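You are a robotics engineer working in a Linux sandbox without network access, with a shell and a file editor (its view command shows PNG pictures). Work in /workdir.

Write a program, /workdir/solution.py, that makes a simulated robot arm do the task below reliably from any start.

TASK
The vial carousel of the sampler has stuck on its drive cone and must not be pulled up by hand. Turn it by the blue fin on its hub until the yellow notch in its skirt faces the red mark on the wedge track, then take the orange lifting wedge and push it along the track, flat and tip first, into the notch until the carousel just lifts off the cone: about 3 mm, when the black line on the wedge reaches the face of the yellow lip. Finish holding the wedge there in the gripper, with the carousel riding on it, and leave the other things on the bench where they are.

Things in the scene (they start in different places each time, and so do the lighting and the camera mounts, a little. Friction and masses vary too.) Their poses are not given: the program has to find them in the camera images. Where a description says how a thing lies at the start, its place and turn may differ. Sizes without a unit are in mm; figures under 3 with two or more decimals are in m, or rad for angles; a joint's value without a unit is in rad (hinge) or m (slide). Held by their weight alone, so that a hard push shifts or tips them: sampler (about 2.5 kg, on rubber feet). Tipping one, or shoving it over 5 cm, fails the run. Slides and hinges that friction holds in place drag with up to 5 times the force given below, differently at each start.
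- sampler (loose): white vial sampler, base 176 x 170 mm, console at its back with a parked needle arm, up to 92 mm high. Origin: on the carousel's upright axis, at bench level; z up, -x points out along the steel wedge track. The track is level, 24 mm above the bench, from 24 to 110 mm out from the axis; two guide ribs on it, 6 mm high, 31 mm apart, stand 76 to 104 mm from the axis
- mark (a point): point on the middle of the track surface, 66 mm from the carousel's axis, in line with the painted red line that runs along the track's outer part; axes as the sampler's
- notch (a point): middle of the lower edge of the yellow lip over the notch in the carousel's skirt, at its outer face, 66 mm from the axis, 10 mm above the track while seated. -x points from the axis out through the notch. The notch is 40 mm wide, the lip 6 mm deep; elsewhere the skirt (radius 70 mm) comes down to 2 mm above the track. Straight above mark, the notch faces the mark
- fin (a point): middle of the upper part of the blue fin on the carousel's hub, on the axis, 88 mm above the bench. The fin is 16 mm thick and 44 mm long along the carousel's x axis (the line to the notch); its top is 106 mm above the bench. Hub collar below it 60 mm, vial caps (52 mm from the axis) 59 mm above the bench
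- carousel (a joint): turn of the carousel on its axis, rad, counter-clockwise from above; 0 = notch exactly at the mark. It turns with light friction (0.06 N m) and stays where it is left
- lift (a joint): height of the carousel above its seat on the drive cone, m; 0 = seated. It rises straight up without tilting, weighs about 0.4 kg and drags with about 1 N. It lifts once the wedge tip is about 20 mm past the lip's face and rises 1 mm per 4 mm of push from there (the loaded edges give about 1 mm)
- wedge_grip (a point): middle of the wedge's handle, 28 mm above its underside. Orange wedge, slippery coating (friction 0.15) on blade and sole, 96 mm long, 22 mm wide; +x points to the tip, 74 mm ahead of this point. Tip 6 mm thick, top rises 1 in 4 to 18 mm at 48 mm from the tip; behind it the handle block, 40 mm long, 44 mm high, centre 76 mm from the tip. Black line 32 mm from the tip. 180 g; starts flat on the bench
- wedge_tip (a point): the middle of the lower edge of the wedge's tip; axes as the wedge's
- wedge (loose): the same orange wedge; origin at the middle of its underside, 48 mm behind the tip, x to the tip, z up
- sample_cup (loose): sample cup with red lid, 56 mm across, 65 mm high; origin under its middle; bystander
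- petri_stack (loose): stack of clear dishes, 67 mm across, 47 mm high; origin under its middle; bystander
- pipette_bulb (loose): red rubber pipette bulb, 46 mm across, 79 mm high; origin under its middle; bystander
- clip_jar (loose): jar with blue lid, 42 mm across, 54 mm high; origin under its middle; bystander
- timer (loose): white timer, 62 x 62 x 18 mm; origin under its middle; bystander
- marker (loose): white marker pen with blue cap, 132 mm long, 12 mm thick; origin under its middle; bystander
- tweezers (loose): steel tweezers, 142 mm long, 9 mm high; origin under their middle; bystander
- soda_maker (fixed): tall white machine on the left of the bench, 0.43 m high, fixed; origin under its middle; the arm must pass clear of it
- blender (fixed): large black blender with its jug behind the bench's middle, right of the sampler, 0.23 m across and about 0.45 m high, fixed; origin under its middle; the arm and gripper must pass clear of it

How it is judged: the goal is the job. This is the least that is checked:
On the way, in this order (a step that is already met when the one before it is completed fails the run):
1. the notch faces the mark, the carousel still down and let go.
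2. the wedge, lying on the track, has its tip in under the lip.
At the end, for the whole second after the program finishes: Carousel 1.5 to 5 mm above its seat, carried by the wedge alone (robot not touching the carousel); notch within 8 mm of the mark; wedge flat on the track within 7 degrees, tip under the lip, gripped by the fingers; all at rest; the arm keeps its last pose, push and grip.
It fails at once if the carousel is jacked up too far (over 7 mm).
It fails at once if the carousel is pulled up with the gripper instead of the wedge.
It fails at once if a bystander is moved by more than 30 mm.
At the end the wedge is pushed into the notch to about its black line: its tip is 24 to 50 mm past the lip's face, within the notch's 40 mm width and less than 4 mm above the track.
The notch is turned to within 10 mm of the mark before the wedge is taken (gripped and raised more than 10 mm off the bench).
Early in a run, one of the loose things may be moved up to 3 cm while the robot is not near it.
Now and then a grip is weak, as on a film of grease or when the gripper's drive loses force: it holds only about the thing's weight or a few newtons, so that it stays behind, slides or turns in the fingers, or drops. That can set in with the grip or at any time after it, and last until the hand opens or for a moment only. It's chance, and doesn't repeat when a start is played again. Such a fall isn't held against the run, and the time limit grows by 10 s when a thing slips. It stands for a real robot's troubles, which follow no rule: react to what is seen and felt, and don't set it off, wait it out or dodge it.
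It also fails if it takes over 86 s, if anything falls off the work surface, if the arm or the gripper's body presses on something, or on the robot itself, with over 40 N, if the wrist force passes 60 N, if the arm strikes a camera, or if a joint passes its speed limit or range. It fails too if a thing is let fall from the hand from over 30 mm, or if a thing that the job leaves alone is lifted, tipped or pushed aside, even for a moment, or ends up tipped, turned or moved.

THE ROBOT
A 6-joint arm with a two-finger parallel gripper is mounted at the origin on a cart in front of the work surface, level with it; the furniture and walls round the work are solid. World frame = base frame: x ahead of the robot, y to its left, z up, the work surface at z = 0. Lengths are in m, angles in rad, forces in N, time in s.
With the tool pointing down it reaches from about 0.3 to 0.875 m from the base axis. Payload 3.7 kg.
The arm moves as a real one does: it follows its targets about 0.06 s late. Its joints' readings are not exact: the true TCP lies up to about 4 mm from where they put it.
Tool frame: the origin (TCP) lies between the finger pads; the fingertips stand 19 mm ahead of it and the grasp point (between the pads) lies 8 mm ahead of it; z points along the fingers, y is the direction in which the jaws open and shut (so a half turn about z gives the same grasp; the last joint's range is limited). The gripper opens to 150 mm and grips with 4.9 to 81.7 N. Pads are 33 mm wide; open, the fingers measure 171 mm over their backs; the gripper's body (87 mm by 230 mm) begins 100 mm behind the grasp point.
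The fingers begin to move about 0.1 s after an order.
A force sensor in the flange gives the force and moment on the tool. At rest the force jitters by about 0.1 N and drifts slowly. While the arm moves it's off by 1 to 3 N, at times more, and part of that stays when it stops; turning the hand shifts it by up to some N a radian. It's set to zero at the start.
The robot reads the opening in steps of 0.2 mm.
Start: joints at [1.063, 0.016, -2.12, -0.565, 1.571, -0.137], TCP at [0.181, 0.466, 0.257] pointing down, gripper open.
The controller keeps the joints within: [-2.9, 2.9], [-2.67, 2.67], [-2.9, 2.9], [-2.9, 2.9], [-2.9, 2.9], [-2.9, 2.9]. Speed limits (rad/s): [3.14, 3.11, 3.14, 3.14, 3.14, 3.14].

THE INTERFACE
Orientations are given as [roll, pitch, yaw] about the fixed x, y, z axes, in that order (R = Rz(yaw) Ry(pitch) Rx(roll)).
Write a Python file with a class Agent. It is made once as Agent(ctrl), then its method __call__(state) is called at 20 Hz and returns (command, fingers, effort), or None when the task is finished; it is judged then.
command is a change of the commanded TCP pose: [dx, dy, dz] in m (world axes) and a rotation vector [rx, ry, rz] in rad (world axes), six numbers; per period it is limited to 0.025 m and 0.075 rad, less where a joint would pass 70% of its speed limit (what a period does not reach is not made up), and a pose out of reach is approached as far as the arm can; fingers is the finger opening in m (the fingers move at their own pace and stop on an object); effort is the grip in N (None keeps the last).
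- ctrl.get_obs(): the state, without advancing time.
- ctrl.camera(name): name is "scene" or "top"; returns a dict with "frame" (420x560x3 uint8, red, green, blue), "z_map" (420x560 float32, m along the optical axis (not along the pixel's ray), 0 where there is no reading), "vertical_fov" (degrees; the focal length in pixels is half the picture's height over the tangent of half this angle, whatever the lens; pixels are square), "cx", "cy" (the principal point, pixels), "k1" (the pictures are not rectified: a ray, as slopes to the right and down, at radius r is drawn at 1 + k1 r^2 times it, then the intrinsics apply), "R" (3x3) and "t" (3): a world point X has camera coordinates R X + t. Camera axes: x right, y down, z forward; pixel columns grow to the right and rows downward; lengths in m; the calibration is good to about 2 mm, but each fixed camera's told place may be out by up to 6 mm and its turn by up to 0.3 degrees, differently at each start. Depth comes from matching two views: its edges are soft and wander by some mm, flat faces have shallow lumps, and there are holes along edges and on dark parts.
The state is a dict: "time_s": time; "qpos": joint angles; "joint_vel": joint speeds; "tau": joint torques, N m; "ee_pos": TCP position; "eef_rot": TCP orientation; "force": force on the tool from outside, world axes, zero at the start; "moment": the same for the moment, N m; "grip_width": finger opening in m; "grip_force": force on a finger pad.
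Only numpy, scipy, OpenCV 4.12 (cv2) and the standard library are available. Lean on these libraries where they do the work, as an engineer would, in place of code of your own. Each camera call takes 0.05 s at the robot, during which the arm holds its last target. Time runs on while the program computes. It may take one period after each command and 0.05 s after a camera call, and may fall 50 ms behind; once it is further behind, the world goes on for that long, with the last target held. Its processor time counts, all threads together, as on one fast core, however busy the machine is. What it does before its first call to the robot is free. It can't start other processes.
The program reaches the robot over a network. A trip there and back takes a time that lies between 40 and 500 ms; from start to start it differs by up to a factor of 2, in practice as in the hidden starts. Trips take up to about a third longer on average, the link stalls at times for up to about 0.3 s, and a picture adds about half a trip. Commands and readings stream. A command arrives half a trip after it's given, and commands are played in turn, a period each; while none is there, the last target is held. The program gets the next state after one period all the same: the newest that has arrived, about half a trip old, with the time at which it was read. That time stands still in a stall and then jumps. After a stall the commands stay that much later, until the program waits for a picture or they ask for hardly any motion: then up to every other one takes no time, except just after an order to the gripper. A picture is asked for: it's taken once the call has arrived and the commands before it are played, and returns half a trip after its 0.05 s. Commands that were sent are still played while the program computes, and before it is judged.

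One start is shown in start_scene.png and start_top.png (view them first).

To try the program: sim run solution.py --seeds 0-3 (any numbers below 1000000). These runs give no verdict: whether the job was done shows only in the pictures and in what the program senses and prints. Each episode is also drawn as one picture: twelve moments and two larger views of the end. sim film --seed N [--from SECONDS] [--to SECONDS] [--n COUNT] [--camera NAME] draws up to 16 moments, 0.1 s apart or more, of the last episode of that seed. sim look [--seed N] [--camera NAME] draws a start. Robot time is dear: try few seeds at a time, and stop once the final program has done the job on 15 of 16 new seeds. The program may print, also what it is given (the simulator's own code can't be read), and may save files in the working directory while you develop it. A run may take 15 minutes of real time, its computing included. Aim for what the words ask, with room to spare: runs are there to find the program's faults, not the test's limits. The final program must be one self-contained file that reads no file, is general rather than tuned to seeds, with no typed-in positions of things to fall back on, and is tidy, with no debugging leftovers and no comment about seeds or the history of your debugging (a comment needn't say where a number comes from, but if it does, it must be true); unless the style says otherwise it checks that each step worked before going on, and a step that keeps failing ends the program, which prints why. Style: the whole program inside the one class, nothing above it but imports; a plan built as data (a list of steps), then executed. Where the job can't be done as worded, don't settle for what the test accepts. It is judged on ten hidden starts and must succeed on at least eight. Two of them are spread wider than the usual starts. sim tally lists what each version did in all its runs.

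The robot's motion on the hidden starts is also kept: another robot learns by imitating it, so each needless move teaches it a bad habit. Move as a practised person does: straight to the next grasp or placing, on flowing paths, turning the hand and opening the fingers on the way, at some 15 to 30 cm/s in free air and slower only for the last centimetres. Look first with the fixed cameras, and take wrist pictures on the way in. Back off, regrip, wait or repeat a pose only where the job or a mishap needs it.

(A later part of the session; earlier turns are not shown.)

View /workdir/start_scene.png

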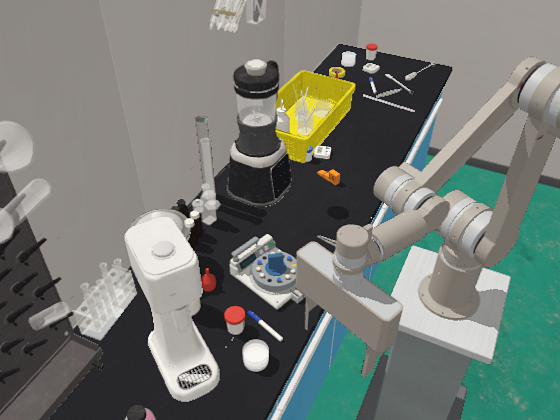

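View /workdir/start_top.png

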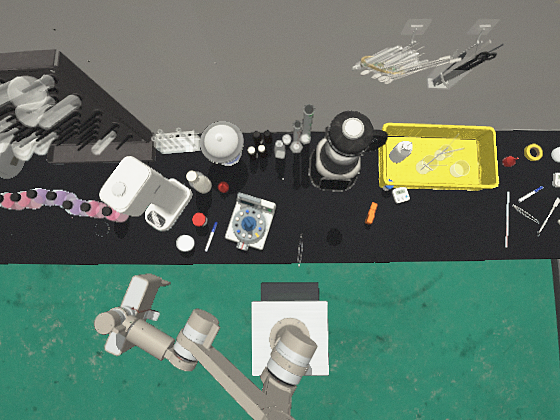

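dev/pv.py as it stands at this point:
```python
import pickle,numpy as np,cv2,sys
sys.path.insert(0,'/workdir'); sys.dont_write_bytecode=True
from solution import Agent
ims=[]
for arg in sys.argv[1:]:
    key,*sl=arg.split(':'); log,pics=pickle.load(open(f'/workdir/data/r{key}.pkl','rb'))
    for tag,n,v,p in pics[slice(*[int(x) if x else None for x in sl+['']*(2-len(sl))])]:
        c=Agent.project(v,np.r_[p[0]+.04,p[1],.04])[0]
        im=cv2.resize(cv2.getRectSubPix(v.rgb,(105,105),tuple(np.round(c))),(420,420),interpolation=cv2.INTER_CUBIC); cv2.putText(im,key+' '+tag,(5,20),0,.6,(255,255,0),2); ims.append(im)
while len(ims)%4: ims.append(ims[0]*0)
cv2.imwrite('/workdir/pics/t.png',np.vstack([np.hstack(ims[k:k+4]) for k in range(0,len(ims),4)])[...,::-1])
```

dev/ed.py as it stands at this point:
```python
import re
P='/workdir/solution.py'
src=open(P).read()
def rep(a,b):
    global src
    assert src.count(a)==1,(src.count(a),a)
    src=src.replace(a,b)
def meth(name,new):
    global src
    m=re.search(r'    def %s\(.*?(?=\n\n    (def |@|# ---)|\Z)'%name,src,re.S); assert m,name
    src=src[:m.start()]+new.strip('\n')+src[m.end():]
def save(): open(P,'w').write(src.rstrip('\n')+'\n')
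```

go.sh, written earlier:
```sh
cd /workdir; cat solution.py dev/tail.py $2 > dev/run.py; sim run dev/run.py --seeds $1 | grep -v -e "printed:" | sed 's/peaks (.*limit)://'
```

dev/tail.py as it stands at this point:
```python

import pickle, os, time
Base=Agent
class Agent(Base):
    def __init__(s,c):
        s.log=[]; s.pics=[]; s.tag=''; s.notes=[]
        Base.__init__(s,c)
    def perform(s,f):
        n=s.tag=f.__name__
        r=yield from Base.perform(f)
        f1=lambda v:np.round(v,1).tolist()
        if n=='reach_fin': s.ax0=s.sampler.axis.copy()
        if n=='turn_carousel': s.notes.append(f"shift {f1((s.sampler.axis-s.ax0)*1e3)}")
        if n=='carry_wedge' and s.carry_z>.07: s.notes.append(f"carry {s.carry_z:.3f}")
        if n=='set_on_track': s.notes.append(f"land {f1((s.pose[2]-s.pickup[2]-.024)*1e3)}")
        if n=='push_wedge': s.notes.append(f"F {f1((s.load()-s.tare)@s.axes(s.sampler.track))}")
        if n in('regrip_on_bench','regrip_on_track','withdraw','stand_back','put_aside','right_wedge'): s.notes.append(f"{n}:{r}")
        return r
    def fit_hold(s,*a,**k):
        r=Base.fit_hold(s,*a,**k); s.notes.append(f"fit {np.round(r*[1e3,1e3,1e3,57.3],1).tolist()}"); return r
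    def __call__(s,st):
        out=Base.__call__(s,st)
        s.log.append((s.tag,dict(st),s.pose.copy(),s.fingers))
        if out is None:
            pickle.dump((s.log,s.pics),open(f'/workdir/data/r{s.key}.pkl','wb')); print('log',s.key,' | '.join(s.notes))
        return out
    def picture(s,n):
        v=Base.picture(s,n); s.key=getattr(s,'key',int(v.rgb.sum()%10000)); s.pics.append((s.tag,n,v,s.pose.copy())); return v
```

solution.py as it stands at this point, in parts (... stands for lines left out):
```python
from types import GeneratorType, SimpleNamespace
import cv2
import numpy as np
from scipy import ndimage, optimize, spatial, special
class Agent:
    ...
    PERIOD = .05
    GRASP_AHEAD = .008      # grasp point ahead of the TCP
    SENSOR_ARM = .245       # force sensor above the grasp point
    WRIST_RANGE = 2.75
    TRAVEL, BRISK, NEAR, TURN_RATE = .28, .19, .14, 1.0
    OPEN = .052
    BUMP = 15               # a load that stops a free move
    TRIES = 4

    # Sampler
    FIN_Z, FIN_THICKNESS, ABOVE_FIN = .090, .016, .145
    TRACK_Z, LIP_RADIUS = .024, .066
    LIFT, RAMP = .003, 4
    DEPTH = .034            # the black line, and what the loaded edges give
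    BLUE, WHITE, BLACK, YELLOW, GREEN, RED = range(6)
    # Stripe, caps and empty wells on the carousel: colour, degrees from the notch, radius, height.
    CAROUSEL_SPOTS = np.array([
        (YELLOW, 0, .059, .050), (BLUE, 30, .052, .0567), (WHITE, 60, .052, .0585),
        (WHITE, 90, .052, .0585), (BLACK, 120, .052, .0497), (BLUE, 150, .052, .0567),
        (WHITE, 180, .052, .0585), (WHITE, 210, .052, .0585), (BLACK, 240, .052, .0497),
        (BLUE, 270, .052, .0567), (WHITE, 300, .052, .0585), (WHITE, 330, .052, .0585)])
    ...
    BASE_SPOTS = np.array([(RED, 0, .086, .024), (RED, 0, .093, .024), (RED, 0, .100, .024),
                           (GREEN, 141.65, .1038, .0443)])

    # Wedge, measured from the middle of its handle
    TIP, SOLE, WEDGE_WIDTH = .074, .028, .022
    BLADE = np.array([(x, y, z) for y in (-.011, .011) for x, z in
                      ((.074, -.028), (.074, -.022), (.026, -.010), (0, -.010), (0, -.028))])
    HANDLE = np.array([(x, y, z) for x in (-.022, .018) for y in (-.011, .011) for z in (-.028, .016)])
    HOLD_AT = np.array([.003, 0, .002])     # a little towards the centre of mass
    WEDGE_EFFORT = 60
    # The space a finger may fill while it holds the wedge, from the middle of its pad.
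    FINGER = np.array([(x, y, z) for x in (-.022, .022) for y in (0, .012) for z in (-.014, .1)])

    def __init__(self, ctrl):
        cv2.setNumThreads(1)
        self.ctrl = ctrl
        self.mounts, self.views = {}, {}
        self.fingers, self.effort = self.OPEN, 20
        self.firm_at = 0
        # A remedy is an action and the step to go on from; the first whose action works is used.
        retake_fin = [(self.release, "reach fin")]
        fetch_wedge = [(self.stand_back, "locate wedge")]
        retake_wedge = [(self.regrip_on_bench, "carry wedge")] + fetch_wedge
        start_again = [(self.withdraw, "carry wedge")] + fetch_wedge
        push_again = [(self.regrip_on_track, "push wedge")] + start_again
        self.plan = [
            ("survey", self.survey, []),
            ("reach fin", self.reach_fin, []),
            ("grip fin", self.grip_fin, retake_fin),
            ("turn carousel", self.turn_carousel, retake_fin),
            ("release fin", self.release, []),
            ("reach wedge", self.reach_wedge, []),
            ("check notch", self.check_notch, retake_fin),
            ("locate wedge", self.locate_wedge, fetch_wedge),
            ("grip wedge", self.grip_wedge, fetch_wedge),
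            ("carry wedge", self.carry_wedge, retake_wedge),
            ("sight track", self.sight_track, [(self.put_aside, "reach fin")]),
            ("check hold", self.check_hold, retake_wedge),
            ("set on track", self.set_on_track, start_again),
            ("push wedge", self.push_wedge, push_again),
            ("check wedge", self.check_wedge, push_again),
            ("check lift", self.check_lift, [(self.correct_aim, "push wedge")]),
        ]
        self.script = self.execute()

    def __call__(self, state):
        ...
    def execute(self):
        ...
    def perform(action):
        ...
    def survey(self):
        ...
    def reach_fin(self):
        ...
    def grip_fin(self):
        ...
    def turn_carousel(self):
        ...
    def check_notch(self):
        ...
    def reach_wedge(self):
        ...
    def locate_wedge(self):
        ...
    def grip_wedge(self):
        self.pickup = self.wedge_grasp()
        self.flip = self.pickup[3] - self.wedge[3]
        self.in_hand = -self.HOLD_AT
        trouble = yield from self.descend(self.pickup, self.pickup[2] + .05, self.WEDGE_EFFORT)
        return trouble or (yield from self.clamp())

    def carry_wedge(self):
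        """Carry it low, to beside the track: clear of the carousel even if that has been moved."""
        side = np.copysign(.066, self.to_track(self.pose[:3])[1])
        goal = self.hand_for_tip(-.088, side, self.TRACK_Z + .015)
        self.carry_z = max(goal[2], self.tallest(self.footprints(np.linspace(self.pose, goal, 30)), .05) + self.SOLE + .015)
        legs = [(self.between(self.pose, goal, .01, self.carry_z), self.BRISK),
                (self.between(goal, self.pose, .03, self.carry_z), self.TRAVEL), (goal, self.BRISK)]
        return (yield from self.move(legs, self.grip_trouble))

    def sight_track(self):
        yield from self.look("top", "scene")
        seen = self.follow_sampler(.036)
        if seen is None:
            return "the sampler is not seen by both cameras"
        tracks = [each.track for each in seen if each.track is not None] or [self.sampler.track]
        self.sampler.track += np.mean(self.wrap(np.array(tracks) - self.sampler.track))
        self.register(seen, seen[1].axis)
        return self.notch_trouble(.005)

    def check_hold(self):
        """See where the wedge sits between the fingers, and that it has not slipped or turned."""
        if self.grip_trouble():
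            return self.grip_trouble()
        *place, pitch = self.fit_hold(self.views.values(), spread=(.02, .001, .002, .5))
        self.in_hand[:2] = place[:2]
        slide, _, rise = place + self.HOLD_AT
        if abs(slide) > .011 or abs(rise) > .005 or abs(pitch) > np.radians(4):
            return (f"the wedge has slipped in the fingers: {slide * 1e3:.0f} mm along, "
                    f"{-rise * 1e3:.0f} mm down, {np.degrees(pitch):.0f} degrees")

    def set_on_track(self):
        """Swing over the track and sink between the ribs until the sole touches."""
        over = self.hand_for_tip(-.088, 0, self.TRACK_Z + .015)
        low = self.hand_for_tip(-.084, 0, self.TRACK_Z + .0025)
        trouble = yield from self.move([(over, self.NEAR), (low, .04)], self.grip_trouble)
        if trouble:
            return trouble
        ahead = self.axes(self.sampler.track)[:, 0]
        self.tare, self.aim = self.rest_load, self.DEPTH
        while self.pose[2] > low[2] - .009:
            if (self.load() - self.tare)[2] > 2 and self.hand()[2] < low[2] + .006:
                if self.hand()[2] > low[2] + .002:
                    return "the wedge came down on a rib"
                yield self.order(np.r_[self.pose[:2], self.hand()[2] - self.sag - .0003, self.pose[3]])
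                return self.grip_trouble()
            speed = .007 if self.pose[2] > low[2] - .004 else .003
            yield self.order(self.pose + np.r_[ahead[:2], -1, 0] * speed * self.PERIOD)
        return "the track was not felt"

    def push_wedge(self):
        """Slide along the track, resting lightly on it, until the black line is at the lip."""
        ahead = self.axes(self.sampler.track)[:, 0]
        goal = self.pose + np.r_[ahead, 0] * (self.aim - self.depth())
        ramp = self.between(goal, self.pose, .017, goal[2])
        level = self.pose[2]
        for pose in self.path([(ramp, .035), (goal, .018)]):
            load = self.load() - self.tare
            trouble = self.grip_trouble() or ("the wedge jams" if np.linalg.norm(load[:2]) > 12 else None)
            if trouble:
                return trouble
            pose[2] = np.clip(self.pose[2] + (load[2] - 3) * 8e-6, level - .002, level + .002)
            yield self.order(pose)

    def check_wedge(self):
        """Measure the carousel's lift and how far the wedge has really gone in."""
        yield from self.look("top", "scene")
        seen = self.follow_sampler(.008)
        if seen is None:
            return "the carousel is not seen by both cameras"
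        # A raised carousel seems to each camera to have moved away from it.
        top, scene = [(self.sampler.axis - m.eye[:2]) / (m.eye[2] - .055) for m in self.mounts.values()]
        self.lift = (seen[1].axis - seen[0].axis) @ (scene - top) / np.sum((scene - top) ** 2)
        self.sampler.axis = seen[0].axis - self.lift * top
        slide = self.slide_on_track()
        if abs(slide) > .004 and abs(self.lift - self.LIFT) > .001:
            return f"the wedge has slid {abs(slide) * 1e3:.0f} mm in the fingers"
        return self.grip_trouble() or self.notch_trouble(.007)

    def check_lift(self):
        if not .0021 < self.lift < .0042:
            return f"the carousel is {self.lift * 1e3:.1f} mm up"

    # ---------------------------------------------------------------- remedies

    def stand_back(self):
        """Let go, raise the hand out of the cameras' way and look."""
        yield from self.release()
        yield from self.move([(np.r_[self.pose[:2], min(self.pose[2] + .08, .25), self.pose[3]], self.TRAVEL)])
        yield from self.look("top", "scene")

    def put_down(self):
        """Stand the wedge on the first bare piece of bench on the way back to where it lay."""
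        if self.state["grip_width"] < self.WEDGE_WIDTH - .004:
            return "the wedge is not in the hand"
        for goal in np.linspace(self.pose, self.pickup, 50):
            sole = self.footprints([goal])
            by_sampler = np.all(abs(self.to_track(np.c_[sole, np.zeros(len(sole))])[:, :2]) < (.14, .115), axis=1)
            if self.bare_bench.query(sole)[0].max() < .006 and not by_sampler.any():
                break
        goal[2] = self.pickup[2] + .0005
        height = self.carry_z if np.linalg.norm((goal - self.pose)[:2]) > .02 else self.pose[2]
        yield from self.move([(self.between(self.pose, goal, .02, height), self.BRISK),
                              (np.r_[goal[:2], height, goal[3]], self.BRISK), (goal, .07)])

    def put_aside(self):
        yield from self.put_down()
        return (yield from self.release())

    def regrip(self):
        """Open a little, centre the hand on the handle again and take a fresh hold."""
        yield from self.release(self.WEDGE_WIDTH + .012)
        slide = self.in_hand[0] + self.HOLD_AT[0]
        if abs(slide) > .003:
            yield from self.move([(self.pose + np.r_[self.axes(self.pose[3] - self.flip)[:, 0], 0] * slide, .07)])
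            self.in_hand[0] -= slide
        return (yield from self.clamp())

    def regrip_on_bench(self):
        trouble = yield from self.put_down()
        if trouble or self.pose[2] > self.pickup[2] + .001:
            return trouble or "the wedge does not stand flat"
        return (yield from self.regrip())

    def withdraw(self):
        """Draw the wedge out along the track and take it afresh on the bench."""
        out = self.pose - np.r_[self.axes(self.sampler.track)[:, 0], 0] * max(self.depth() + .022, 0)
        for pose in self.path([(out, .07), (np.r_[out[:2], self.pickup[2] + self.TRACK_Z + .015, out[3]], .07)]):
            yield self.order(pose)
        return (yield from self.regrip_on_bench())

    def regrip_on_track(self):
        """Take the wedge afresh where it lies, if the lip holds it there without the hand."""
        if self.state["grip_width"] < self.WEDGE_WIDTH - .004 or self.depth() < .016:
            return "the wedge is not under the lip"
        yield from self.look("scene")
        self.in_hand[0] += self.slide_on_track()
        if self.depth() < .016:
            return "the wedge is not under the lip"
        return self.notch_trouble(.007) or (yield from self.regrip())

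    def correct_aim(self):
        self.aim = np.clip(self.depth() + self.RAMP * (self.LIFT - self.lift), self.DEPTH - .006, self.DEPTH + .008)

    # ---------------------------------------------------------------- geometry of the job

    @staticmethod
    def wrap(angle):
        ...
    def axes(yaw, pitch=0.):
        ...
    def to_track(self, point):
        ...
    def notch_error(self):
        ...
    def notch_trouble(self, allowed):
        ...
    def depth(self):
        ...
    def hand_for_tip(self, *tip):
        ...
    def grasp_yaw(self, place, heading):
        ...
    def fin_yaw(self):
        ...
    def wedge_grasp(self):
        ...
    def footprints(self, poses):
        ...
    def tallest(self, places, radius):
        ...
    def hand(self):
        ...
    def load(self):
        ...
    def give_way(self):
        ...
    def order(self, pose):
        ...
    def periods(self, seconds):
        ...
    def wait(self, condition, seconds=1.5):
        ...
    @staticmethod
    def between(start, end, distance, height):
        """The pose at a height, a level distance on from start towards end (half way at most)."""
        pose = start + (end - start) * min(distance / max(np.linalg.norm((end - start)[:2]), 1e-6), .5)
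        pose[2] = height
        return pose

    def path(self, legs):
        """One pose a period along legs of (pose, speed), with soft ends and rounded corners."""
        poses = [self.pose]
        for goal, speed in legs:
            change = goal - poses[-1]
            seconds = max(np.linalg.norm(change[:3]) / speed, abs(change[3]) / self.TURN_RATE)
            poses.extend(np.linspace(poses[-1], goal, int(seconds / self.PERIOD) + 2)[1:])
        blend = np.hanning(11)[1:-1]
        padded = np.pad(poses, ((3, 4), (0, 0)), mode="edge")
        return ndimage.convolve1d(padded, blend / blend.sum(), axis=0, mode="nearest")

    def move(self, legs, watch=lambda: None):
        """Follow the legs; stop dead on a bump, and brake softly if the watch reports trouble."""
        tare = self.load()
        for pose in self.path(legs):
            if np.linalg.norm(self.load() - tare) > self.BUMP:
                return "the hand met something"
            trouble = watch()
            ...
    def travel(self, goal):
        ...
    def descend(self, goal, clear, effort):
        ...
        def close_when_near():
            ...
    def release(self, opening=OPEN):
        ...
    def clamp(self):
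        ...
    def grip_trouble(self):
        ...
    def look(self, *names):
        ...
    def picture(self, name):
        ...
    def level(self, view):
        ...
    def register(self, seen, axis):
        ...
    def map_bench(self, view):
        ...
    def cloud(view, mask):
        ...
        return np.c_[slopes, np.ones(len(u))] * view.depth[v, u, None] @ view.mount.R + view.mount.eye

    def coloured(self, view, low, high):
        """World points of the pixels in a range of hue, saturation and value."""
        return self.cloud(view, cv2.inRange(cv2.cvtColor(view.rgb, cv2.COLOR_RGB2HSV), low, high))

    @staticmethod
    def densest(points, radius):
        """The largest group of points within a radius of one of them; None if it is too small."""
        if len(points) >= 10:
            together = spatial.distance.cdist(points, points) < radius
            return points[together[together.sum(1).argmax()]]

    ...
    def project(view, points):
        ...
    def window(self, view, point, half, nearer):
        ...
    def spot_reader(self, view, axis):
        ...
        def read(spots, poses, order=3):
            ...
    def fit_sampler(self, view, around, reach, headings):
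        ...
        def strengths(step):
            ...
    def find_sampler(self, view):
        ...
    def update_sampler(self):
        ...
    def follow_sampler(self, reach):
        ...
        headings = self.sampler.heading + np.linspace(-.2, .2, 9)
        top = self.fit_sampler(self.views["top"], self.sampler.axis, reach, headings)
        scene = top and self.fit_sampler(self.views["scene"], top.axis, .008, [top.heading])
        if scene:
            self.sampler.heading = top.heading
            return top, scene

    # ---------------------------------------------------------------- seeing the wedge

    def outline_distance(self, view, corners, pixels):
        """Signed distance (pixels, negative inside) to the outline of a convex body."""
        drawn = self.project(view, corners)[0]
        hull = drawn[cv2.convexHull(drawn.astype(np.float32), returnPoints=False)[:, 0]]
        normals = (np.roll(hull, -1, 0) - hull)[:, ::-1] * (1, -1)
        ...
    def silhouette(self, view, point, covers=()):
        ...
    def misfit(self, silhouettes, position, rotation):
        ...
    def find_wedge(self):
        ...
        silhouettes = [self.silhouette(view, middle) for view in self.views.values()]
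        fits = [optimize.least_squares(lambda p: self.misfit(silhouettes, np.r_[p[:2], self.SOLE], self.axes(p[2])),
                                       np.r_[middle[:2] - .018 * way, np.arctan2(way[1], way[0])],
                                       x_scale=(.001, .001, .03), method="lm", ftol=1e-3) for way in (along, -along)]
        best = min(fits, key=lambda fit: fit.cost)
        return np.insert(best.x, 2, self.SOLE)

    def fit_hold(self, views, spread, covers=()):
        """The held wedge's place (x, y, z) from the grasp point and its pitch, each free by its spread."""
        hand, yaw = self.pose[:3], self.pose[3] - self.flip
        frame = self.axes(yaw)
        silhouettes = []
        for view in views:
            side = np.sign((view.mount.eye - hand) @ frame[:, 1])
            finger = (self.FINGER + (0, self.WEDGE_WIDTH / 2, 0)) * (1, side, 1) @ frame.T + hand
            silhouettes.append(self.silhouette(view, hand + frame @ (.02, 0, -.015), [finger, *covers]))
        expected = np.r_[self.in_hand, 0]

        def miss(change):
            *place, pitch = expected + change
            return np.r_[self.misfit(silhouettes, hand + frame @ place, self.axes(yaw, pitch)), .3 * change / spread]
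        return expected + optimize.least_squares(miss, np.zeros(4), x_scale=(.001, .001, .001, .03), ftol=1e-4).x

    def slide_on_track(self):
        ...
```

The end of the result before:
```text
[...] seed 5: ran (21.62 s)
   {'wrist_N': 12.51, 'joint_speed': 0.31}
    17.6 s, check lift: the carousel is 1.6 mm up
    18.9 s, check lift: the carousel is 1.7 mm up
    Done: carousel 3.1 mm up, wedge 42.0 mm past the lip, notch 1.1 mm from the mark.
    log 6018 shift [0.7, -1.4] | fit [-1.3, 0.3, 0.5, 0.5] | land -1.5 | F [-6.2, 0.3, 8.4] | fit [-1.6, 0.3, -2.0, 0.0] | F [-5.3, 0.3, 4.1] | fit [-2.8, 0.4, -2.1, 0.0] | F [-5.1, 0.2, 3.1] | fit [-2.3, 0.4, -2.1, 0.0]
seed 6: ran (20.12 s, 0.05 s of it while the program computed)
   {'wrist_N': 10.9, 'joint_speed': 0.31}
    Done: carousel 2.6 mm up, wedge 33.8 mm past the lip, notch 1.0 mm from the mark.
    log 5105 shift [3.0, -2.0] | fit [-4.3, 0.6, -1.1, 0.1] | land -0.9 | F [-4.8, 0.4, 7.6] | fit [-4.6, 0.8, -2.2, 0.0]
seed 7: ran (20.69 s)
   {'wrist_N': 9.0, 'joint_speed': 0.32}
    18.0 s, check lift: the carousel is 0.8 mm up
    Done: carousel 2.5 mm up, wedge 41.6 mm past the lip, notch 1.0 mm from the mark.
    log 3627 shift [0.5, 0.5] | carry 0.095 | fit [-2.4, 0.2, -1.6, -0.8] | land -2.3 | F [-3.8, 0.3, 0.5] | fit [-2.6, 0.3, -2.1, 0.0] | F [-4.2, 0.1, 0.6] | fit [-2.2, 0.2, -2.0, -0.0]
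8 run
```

```bash
cd /workdir; cat > dev/t3.py <<'E'
import pickle,numpy as np,cv2,sys
sys.path.insert(0,'/workdir'); sys.dont_write_bytecode=True
from solution import Agent
from scipy import optimize
np.set_printoptions(linewidth=200,suppress=True,precision=1)
a=Agent(None)
for key in sys.argv[1:]:
    log,pics=pickle.load(open(f'/workdir/data/r{key}.pkl','rb'))
    ref={n:(v,p) for t,n,v,p in pics if t=='sight_track'}
    s=a.find_sampler(ref['top'][0]); print('==',key,s)
    def peaks(v):
        rd=a.spot_reader(v,s.axis); o=[]
        for sp in list(a.CAROUSEL_SPOTS)+[a.BASE_SPOTS[-1]]:
            h=s.track if sp[0]==4 else s.heading
            r=optimize.minimize(lambda d:-rd(sp[None],(*(s.axis+d/1e3),h))[0],[0,0],method='Nelder-Mead',options=dict(initial_simplex=[[0,0],[1,0],[0,1]])); o.append([*r.x,-r.fun])
        return np.array(o)
    P0=peaks(ref['scene'][0]); e=ref['scene'][0].mount.eye; g=(s.axis-e[:2])/(e[2]-.055)
    print(' ref   ',P0[:,:2]@g/(g@g),P0[:,2].round())
    for t,n,v,p in pics:
        if t=='check_wedge' and n=='scene':
            P=peaks(v); print(' lift  ',np.where(P[:,2]>10,(P-P0)[:,:2]@g/(g@g),np.nan),P[:,2].round())
        if t=='check_wedge' and n=='top': print(' top',(a.fit_sampler(v,s.axis,.008,[s.heading]).axis-s.axis)*1e3)
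    x=a.axes(s.track)[:,0]; L=[(st,p) for t,st,p,w in log if t in('push_wedge','check_wedge')]
    m0=L[0][0]['moment']
    print(' '.join(f"{((st['ee_pos'][:2]-s.axis)@x[:2]+.137)*1e3:.0f}:{-(np.array([-1,1])*(st['moment']-m0)[1::-1])@x[:2]/.245:.1f}" for st,p in L[16:50]))
    print(' '.join(f"{st['ee_pos'][2]*1e3-62:.1f}:{st['force'][2]:.1f}" for t,st,p,w in log if t in('set_on_track','push_wedge') and st['ee_pos'][2]<.068)[:330], 'min grip',min(st['grip_force'] for t,st,p,w in log if t=='carry_wedge'))
E
python3 dev/t3.py 5660 6018 3627 6161 575; python3 dev/pv.py 5660:6:8 6018:6:8 3627:4:8
```

View /workdir/pics/t.png

```text
== 5660 namespace(axis=array([0.5, 0.1]), heading=np.float64(-0.32425491840390147), track=np.float64(-0.33604787020513655))
 ref    [ 1.4  0.3  0.   0.4  0.8 10.3 -0.9 -0.4  0.1  0.3 -0.4 -0.2  0.2] [38. 32. 36. 42. 11. 11. 32. 34. 32. 32. 36. 36. 24.]
 top [0.5 0. ]
 lift   [-0.5  nan  nan  nan  nan  nan  2.3  1.7  1.9  1.6  nan  nan  nan] [30.  0.  0.  0.  0.  0. 28. 36. 32. 32. 10.  0.  0.]
 top [ 0.8 -0. ]
 lift   [ 5.3  nan  nan  nan  nan  nan  1.6  3.3  2.9  2.9 -0.7 -2.4  nan] [37.  0.  0.  0.  0.  0. 25. 36. 33. 32. 25. 11.  0.]
 top [0.9 0.4]
 lift   [ 6.6  nan  nan  nan  nan  nan  4.2  3.5  3.7  3.5 -0.5 -2.7  nan] [32.  0.  0.  0.  0.  0. 18. 35. 31. 33. 21. 13.  0.]
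 top [ 0.7 -0.3]
 lift   [ 3.6  nan  nan  nan  nan  nan  3.5  3.8  3.8  3.8 -0.4  nan  nan] [38.  0.  0.  0.  0.  0. 29. 35. 31. 33. 14.  0.  0.]
-2:0.2 -0:0.2 2:0.3 3:0.5 5:0.4 7:0.6 9:0.5 10:0.6 12:0.6 14:0.6 15:0.7 16:1.1 17:1.8 18:2.5 19:3.4 20:4.0 21:4.5 21:5.1 22:5.6 23:6.1 24:6.7 25:7.2 25:7.3 26:7.4 27:7.2 28:7.1 29:7.0 29:6.9 30:6.8 31:6.6 32:6.9 32:6.9 32:6.9 32:6.9
5.7:-0.9 4.3:-1.8 3.3:-1.7 2.8:-1.1 2.7:-1.4 2.8:-1.1 2.9:-1.0 2.8:-0.9 2.5:-1.1 2.1:-1.0 1.7:-1.1 1.3:-1.5 1.0:-1.1 0.6:-1.4 0.2:-1.2 -0.1:-1.3 -0.4:2.1 -0.4:2.4 -0.5:5.3 -0.6:6.1 -0.6:6.9 -0.5:4.3 -0.5:2.6 -0.5:3.8 -0.6:6.4 -0.5:6.2 -0.5:6.2 -0.5:5.0 -0.4:3.7 -0.4:3.4 -0.3:2.0 -0.3:0.8 -0.2:0.3 -0.2:0.8 -0.2:1.1 -0.2:1.2 -0.2: min grip 53.94491136074066
== 6018 namespace(axis=array([0.6, 0. ]), heading=np.float64(-0.13435807102142736), track=np.float64(-0.14748748600071815))
 ref    [  1.3   0.2   0.9   0.4 -10.6  -0.1  -0.4  -0.1  -0.9  -0.6   0.    0.3   0.4] [44. 36. 43. 53. 19. 24. 33. 34. 43. 35. 38. 37. 28.]
 top [ 0.1 -0. ]
 lift   [-5.4  nan  nan  nan  nan  2.   1.7  1.5  1.3  1.4  1.7  nan  0. ] [15.  0.  0.  0.  0. 22. 32. 36. 41. 36. 39.  9. 27.]
 top [ 0.2 -0.2]
 lift   [1.2 nan nan nan nan 3.3 3.  2.7 2.9 3.1 3.  0.1 0.1] [28.  0.  0.  0.  0. 25. 30. 34. 40. 36. 41. 35. 27.]
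 top [ 0.3 -0.3]
 lift   [ 2.8  nan  nan  nan  nan  3.7  3.5  3.4  3.6  3.6  3.5  0.3 -0. ] [27.  0.  0.  0.  0. 26. 32. 34. 41. 36. 41. 24. 27.]
-2:0.2 -0:0.2 2:0.2 3:0.2 5:0.4 7:0.4 9:0.5 10:0.6 12:0.8 13:0.7 15:0.9 16:1.5 17:2.1 18:2.7 19:3.3 20:3.7 21:4.3 21:4.7 22:5.4 23:5.7 24:6.2 25:6.7 25:6.5 26:6.7 27:6.6 28:6.5 29:6.5 29:6.4 30:6.2 31:6.2 31:6.4 31:6.4 31:6.4 31:6.4
5.4:-1.4 4.0:-1.1 3.1:-0.9 2.8:-0.5 2.7:-1.0 2.8:-1.0 3.0:-0.9 2.9:-0.7 2.6:-1.5 2.2:-1.4 1.8:-1.2 1.4:-1.2 1.0:-1.4 0.6:-1.5 0.2:-1.0 -0.2:-1.1 -0.3:1.7 -0.5:3.5 -0.6:5.0 -0.7:5.7 -0.7:6.2 -0.6:4.5 -0.5:3.7 -0.6:4.9 -0.7:6.4 -0.7:6.3 -0.6:5.8 -0.5:4.3 -0.4:3.2 -0.3:1.2 -0.2:0.1 -0.2:0.1 -0.2:0.7 -0.2:0.3 -0.2:1.3 -0.2:1.8 -0.2: min grip 59.61872147745453
== 3627 namespace(axis=array([0.5, 0.2]), heading=np.float64(-0.1676245726203339), track=np.float64(-0.18406086105375202))
 ref    [ 2.  -0.1 -0.2  0.4  2.6  1.5  0.1  0.2  0.1 -0.  -0.1 -0.6  0.7] [41. 37. 41. 48.  9. 23. 39. 41. 38. 38. 40. 41. 27.]
 top [0.3 0.3]
 lift   [ nan  nan  nan  nan  nan  1.4  2.   2.2  2.1  2.7  0.3  nan -0. ] [ 0.  0.  0.  0.  0. 20. 38. 42. 38. 37. 32.  0. 27.]
 top [0.8 0.8]
 lift   [ nan  nan  nan  nan  nan  4.5  4.4  4.3  4.1  4.2  1.7  nan -0.1] [ 0.  0.  0.  0.  0. 25. 37. 40. 38. 38. 32.  0. 27.]
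1:0.4 3:0.5 5:0.6 6:0.6 8:0.7 10:0.7 11:0.7 13:0.7 14:0.7 16:0.7 17:0.7 18:1.3 19:1.8 20:2.3 21:2.7 22:3.2 22:3.6 23:4.0 24:4.4 25:4.9 25:4.9 26:4.8 27:4.7 28:4.6 29:4.5 30:4.3 31:4.2 31:4.2 32:4.2 33:4.2 33:4.4 33:4.2 33:4.2 33:4.4
5.6:-0.8 4.2:-1.3 3.4:-1.3 2.9:-1.5 2.8:-1.4 2.9:-1.3 3.0:-1.2 2.9:-1.7 2.5:-1.4 2.0:-1.5 1.6:-1.2 1.2:-1.4 0.9:-0.9 0.5:-0.8 0.2:-1.2 -0.2:-1.1 -0.5:0.7 -0.6:1.8 -0.7:3.6 -0.7:4.3 -0.8:5.5 -0.9:6.5 -0.9:7.4 -0.9:6.3 -0.8:4.3 -0.8:4.9 -0.9:7.2 -0.8:7.3 -0.8:7.0 -0.8:7.1 -0.8:7.7 -0.8:8.4 -0.8:8.5 -0.8:8.8 -0.7:9.1 -0.7:9.5 -0.7: min grip 59.98616695404053
== 6161 namespace(axis=array([0.6, 0.1]), heading=np.float64(-0.2704422570444442), track=np.float64(-0.2791097363681913))
 ref    [ 1.5 -0.   0.2  0.4  0.9  9.8 -1.5 -0.6  0.4  0.4 -0.3  0.  -0.3] [37. 37. 41. 49. 11. 12. 35. 38. 40. 37. 39. 40. 27.]
 top [ 0.5 -0.1]
 lift   [ 2.8  nan  nan  nan  nan  nan  3.2  2.4  2.7  2.3 -1.   nan  nan] [23.  0.  0.  0.  0.  0. 34. 38. 40. 38. 15.  0.  0.]
-6:0.5 -4:0.5 -3:0.6 -1:0.5 1:0.5 3:0.5 5:0.4 6:0.5 8:0.4 10:0.3 11:0.4 13:0.4 15:0.4 16:0.6 17:1.1 18:1.7 19:2.3 19:2.9 20:3.4 21:4.1 22:4.6 23:4.7 23:4.7 24:4.7 25:4.6 26:4.6 27:4.6 28:4.6 29:4.5 29:4.5 30:4.5 31:4.4
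5.3:-1.5 4.0:1.4 3.6:4.4 3.6:4.2 3.5:4.1 3.6:4.1 3.6:3.1 3.7:2.0 3.7:2.5 3.6:4.0 3.6:3.9 3.7:2.8 3.9:0.5 4.0:-1.0 4.1:-1.5 4.1:-1.0 4.1:-1.1 4.0:-0.7 4.0:-0.5 4.0:-0.2 4.0:0.7 3.9:0.3 3.9:0.6 3.9:0.5 3.9:1.2 3.9:0.8 3.9:1.5 3.9:1.8 3.8:1.7 3.8:1.7 3.8:2.1 3.8:2.5 3.8:2.5 3.7:3.0 3.7:4.2 3.7:4.8 3.7:5.4 3.6:5.9 3.6:6.9 3.6:6.5 3. min grip 28.212076127529144
== 575 namespace(axis=array([0.6, 0.2]), heading=np.float64(-0.2831099715387385), track=np.float64(-0.2907997770479735))
 ref    [ 1.3  0.4  0.6  1.   1.1  6.6 -0.8 -0.4 -0.9 -0.4 -0.6  0.   0.3] [42. 32. 37. 44. 23. 12. 34. 34. 36. 32. 36. 36. 26.]
 top [0.4 0.5]
 lift   [ 0.5  nan  nan  nan  nan  nan  3.   2.4  2.5  2.6 -8.1  nan  nan] [30.  0.  0.  0.  0.  0. 21. 36. 36. 34. 14.  0.  0.]
-2:0.2 -0:0.2 1:0.1 3:0.1 5:0.2 6:0.1 8:0.0 10:0.1 12:0.1 13:-0.0 15:0.1 17:0.2 18:0.1 19:0.4 20:0.9 21:1.4 22:1.9 23:2.4 24:2.8 24:3.3 25:3.8 26:4.3 27:4.5 28:4.3 29:4.4 29:4.4 30:4.3 31:4.4 32:4.3 33:4.3 34:4.2 34:4.2
5.5:-2.4 4.2:-2.5 3.4:1.5 3.3:2.8 3.3:1.9 3.3:1.8 3.3:1.9 3.3:1.5 3.4:0.8 3.4:0.0 3.5:-0.6 3.4:-0.2 3.4:0.3 3.4:0.5 3.4:0.9 3.4:1.2 3.4:0.9 3.4:1.1 3.4:1.5 3.4:2.2 3.3:2.4 3.3:1.7 3.3:2.8 3.3:2.5 3.3:2.6 3.3:2.6 3.3:2.3 3.3:2.6 3.3:2.3 3.3:2.8 3.3:2.8 3.3:3.1 3.3:2.9 3.2:3.3 3.2:4.2 3.2:4.7 3.2:5.2 3.1:5.0 3.1:4.9 3.1:5.3 3.1:6. min grip 27.634247839450836
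```

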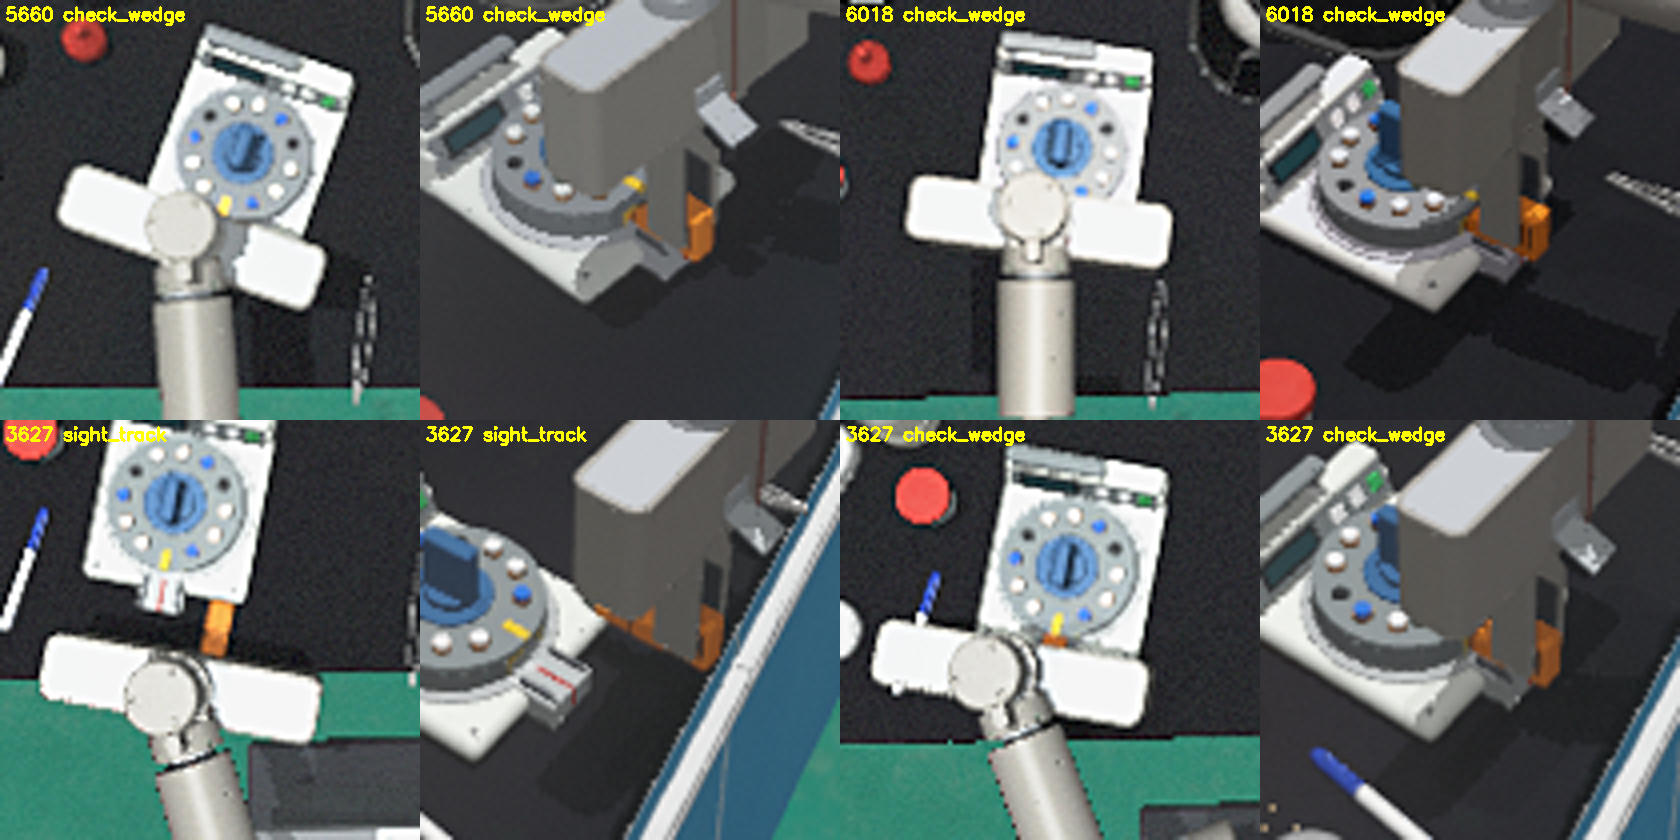

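```bash
cd /workdir/dev; cat > e2.py <<'E'
import ed
from ed import rep,meth
rep("    DEPTH = .034            # the black line, and what the loaded edges give\n",
    "    LINE_DEPTH, MAX_DEPTH = .032, .043      # of the wedge's tip past the lip's face\n    HAND_CLEAR = .091       # the nearest the hand may come to the axis on the track\n")
rep("    HOLD_AT = np.array([.003, 0, .002])     # a little towards the centre of mass\n","    HOLD_AT = np.array([0, 0, .002])\n")
rep("        self.firm_at = 0\n","        self.firm_at = 0        # when the grip last had its full force\n        self.seated = None      # how the carousel's spots look before it is lifted\n")
meth("carry_wedge",'''
    def carry_wedge(self):
        """Carry it low, to beside the track: clear of the carousel even if that has been moved."""
        side = np.copysign(.066, self.to_track(self.pose[:3])[1])
        goal = self.hand_for_tip(-.088, side, self.TRACK_Z + .015)
        way = np.linspace(self.pose, goal, 12)
        for index, pose in enumerate(way[:-1]):
            ahead = self.footprints(np.linspace(way[max(index - 1, 0)], goal, 24 - 2 * index))
            pose[2] = max(goal[2], self.tallest(ahead, .045) + self.SOLE + .015)
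        self.carry_z = way[0, 2]
        legs = [(self.between(self.pose, way[1], .01, self.carry_z), self.BRISK)]
        return (yield from self.move(legs + [(pose, self.TRAVEL) for pose in way[1:]], self.grip_trouble))
''')
meth("path",'''
    def path(self, legs):
        """One pose a period along legs of (pose, speed), with soft ends and rounded corners."""
        corners = np.array([self.pose] + [pose for pose, _ in legs])
        changes = np.diff(corners, axis=0)
        seconds = np.maximum(np.linalg.norm(changes[:, :3], axis=1) / [speed for _, speed in legs],
                             abs(changes[:, 3]) / self.TURN_RATE)
        arrivals = np.r_[0, np.cumsum(seconds / self.PERIOD + 1e-6)]
        ticks = np.arange(-3, np.ceil(arrivals[-1]) + 5)
        poses = np.column_stack([np.interp(ticks, arrivals, column) for column in corners.T])
        blend = np.hanning(11)[1:-1]
        return ndimage.convolve1d(poses, blend / blend.sum(), axis=0, mode="nearest")
''')
rep('''        self.register(seen, seen[1].axis)
''','''        if self.seated is None:
            self.register(seen, seen[1].axis)
            self.seated = self.spot_rises()
        else:
            self.sampler.axis = seen[0].axis
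''')
meth("check_hold",'''
    def check_hold(self):
        """See where the wedge sits between the fingers, and that it has not slipped or turned."""
        if self.grip_trouble():
            return self.grip_trouble()
        *place, pitch = self.fit_hold(self.views.values())
        self.in_hand[:2] = place[:2]
        slide, _, rise = place + self.HOLD_AT
        if not -.007 < slide < .011 or abs(rise) > .005 or abs(pitch) > np.radians(3.5):
            return (f"the wedge has slipped in the fingers: {slide * 1e3:.0f} mm along, "
                    f"{-rise * 1e3:.0f} mm down, {np.degrees(pitch):.0f} degrees")
''')
rep("self.tare, self.aim = self.rest_load, self.DEPTH","self.tare, self.aim = self.rest_load, None")
rep("the wedge came down on a rib","the wedge touched above the track")
meth("push_wedge",'''
    def push_wedge(self):
        """Slide along the track, resting lightly on it, until the carousel is up.

        The push grows while the edges take the load and levels off when the carousel breaks
        free; unless a depth has been aimed at, the wedge goes on from there by the wanted lift.
        """
        ahead = self.axes(self.sampler.track)[:, 0]
        deepest = min(self.MAX_DEPTH, self.LIP_RADIUS + self.TIP + self.in_hand[0] - self.HAND_CLEAR)
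        level, speed = self.pose[2], 0
        felt = [(0, 0)]
        for _ in self.periods(8):
            load = self.load() - self.tare
            trouble = self.grip_trouble() or ("the wedge jams" if np.linalg.norm(load[:2]) > 13 else None)
            if trouble:
                return trouble
            reached = self.depth() + (self.hand() - self.pose)[:3] @ ahead
            if reached > .012:
                felt.append((reached, -load @ ahead))
            depths, pushes = np.transpose(felt)
            broke_free = depths[np.argmax(pushes >= .95 * pushes.max())]
            aim = min(self.aim or max(broke_free + self.RAMP * self.LIFT, self.LINE_DEPTH), deepest)
            left = aim - self.depth()
            if left < .0003 and reached > aim - .007:
                return None
            speed = np.clip(left / .15, 0, min(speed + .008, np.interp(self.depth(), (.008, .02), (.04, .018))))
            pose = self.pose + np.r_[ahead, 0] * speed * self.PERIOD
            pose[2] = np.clip(pose[2] + (load[2] - 3) * 8e-6, level - .002, level + .002)
            yield self.order(pose)
        return "the hand does not follow"
''')
meth("check_wedge",'''
    def check_wedge(self):
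        """Measure the carousel's lift, and see that the wedge has gone in with the hand."""
        trouble = yield from self.measure_lift()
        if trouble:
            return trouble
        slide = self.slide_on_track()
        if abs(slide) > .004 and abs(self.lift - self.LIFT) > .0008:
            return f"the wedge has slid {abs(slide) * 1e3:.0f} mm in the fingers"
        return self.grip_trouble()

    def measure_lift(self):
        yield from self.look("top", "scene")
        top = self.fit_sampler(self.views["top"], self.sampler.axis, .008, self.sampler.heading + np.linspace(-.2, .2, 9))
        if top is None:
            return "the carousel is not seen from above"
        self.sampler.heading = top.heading
        if np.linalg.norm(top.axis - self.sampler.axis) > .0015:
            self.sampler.axis = top.axis
        rises = self.spot_rises() - self.seated
        agreeing = self.densest(rises[np.isfinite(rises), None], .0006, least=2)
        if agreeing is None:
            return "the carousel's height cannot be seen"
        self.lift = np.median(agreeing)
        return self.notch_trouble(.007)
''')
meth("check_lift",'''
    def check_lift(self):
        if not .0021 < self.lift < .0048:
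            return f"the carousel is {self.lift * 1e3:.1f} mm up"
''')
rep('''[(self.correct_aim, "push wedge")]),''','''[(self.aim_deeper, "push wedge")] + start_again),''')
meth("correct_aim",'''
    def aim_deeper(self):
        """Aim for the depth that gives the lift still missing, or feel for it if there is none yet."""
        if self.lift > .0048:
            return "the carousel is too high already"
        self.aim = self.depth() + self.RAMP * max(self.LIFT - self.lift, 0) if self.lift > .0005 else None
''')
meth("regrip_on_track",'''
    def regrip_on_track(self):
        """Take the wedge afresh where it lies, if the lip holds it there without the hand."""
        if self.state["grip_width"] < self.WEDGE_WIDTH - .004 or self.depth() < .016:
            return "the wedge is not under the lip"
        trouble = yield from self.measure_lift()
        self.in_hand[0] += self.slide_on_track()
        if trouble or self.depth() < .016:
            return trouble or "the wedge is not under the lip"
        return self.aim_deeper() or (yield from self.regrip())
''')
meth("put_down",'''
    def put_down(self):
        """Stand the wedge on the first bare piece of bench on the way back to where it lay."""
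        if self.state["grip_width"] < self.WEDGE_WIDTH - .004:
            return "the wedge is not in the hand"
        for goal in np.linspace(self.pose, self.pickup, 50):
            sole = self.footprints([goal])
            by_sampler = np.all(abs(self.to_track(np.c_[sole, np.zeros(len(sole))])[:, :2]) < (.14, .115), axis=1)
            if self.bare_bench.query(sole)[0].max() < .006 and not by_sampler.any():
                break
        if np.linalg.norm((goal - self.pose)[:2]) > .002:
            goal[2] = self.carry_z
            yield from self.move([(self.between(self.pose, goal, .02, self.carry_z), self.BRISK), (goal, self.BRISK)])
        yield from self.look("scene")
        if self.state["grip_width"] < self.WEDGE_WIDTH - .004:
            return "the wedge is not in the hand"
        *place, pitch = self.fit_hold(self.views.values())
        self.in_hand[0] = place[0]
        lowest = (np.r_[self.BLADE, self.HANDLE] @ self.axes(0, pitch).T + place)[:, 2].min()

        def ease_near_bench():
            """A light grip lets the bench set a slipped wedge straight."""
            if self.pose[2] + lowest < .012:
                self.effort = 5
        goal[2] = self.pickup[2] + .0005
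        return (yield from self.move([(goal, .06)], ease_near_bench))
''')
meth("regrip_on_bench",'''
    def regrip_on_bench(self):
        return (yield from self.put_down()) or (yield from self.regrip())
''')
rep('''def densest(points, radius):''','''def densest(points, radius, least=10):''')
rep("if len(points) >= 10:","if len(points) >= least:")
rep("def fit_hold(self, views, spread, covers=()):","def fit_hold(self, views, spread=(.02, .001, .003, .5), covers=()):")
rep('''        return expected + optimize.least_squares(miss, np.zeros(4), x_scale''','''        starts = [np.array([0, 0, 0, pitch]) for pitch in np.arange(-.2, 1.1, .2)]
        start = min(starts, key=lambda change: np.sum(miss(change) ** 2))
        return expected + optimize.least_squares(miss, start, x_scale''')
rep('''    # ---------------------------------------------------------------- seeing the wedge''','''    def spot_rises(self):
        """How far above its seated place the scene camera sees each cap and well (NaN if hidden)."""
        view, axis = self.views["scene"], self.sampler.axis
        # A raised spot looks like one that has moved away from the camera.
        away = (axis - view.mount.eye[:2]) / (view.mount.eye[2] - .055)
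        rises = np.arange(-.003, .009, .0001)
        poses = np.c_[axis + rises[:, None] * away, np.full(len(rises), self.sampler.heading)]
        strengths = self.spot_reader(view, axis)(self.CAROUSEL_SPOTS[1:], poses)
        return np.where(strengths.max(0) > 20, rises[strengths.argmax(0)], np.nan)

    # ---------------------------------------------------------------- seeing the wedge''')
ed.save()
E
python3 e2.py; sed -i "s/print('log',s.key,/print('log',s.key,'dips',[(t,round(q['time_s'],1),round(q['grip_force'])) for (t,q,_,w),(_,p,_,_) in zip(s.log[1:],s.log) if w==0 and t not in('regrip_on_bench','withdraw') and q['grip_force']<.8*p['grip_force'] and p['grip_force']>20],/" tail.py; bash go.sh 5-12
```

```text
seed 5: ran (18.57 s)
   {'wrist_N': 11.96, 'joint_speed': 0.32}
    Done: carousel 2.6 mm up, wedge 37.4 mm past the lip, notch 0.6 mm from the mark.
    log 6018 dips [] shift [0.7, -1.4] | fit [0.8, 1.2, 1.3, 0.9] | land -1.3 | F [-5.0, 0.2, 6.8] | fit [-0.0, 1.1, -1.9, -0.0]
seed 6: ran (19.47 s)
   {'wrist_N': 10.82, 'joint_speed': 0.32}
    Done: carousel 3.1 mm up, wedge 34.5 mm past the lip, notch 0.9 mm from the mark.
    log 5105 dips [] shift [3.1, -2.0] | fit [-1.4, 1.0, -0.5, 0.1] | land -0.9 | F [-4.6, 0.3, 7.1] | fit [-1.5, 1.0, -2.0, 0.0]
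seed 7: ran (18.72 s)
   {'wrist_N': 7.34, 'joint_speed': 0.33}
    Done: carousel 3.0 mm up, wedge 37.1 mm past the lip, notch 1.4 mm from the mark.
    log 3627 dips [] shift [0.6, 0.5] | fit [-0.4, 0.9, -0.9, -1.4] | land -1.6 | F [-4.0, 0.3, 1.4] | fit [0.0, 0.9, -2.0, -0.0]
seed 8: ran (18.87 s)
   {'wrist_N': 11.66, 'joint_speed': 0.32}
    Done: carousel 2.6 mm up, wedge 35.8 mm past the lip, notch 1.3 mm from the mark.
    log 2879 dips [] shift [1.6, 0.6] | fit [-0.7, -0.1, 0.5, 1.1] | land -1.1 | F [-4.9, 0.2, 6.6] | fit [-1.1, -0.0, -2.1, 0.0]
seed 9: ran (18.27 s)
   {'wrist_N': 14.41, 'joint_speed': 0.32}
    Done: carousel 2.6 mm up, wedge 36.8 mm past the lip, notch 0.3 mm from the mark.
    log 9548 dips [] shift [2.0, -0.6] | fit [1.2, 0.1, 0.6, 1.0] | land -1.5 | F [-6.8, -0.2, 7.5] | fit [-0.5, 0.1, -1.9, 0.0]
seed 10: ran (20.99 s, 0.05 s of it while the program computed)
   {'wrist_N': 12.37, 'joint_speed': 0.32}
    11.3 s, check hold: the wedge has slipped in the fingers: 2 mm along, 1 mm down, 5 degrees
    Done: carousel 2.7 mm up, wedge 37.3 mm past the lip, notch 1.2 mm from the mark.
    log 7596 dips [] shift [1.5, -0.5] | fit [2.0, 1.0, -3.3, 4.8] | fit [2.4, 0.8, -3.7, 5.5] | regrip_on_bench:None | fit [1.2, 1.7, -1.6, 0.7] | land 1.0 | F [-6.4, 0.3, 6.8] | fit [0.1, 1.8, -2.0, -0.0]
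seed 11: ran (19.07 s)
   {'wrist_N': 10.13, 'joint_speed': 0.38}
    Done: carousel 2.8 mm up, wedge 36.0 mm past the lip, notch 1.3 mm from the mark.
    log 8406 dips [] shift [0.7, -0.0] | fit [-3.6, 0.8, 0.6, -0.6] | land -1.7 | F [-4.2, 0.4, 5.9] | fit [-4.3, 0.7, -1.9, -0.0]
seed 12: ran (17.02 s)
   {'wrist_N': 12.2, 'joint_speed': 0.46}
    Done: carousel 2.4 mm up, wedge 36.6 mm past the lip, notch 0.7 mm from the mark.
    log 7947 dips [] shift [1.6, -0.4] | fit [-1.5, 1.2, -1.5, -1.9] | land -0.6 | F [-5.7, 0.5, 6.5] | fit [-2.8, 1.4, -2.1, -0.0]
8 run
```

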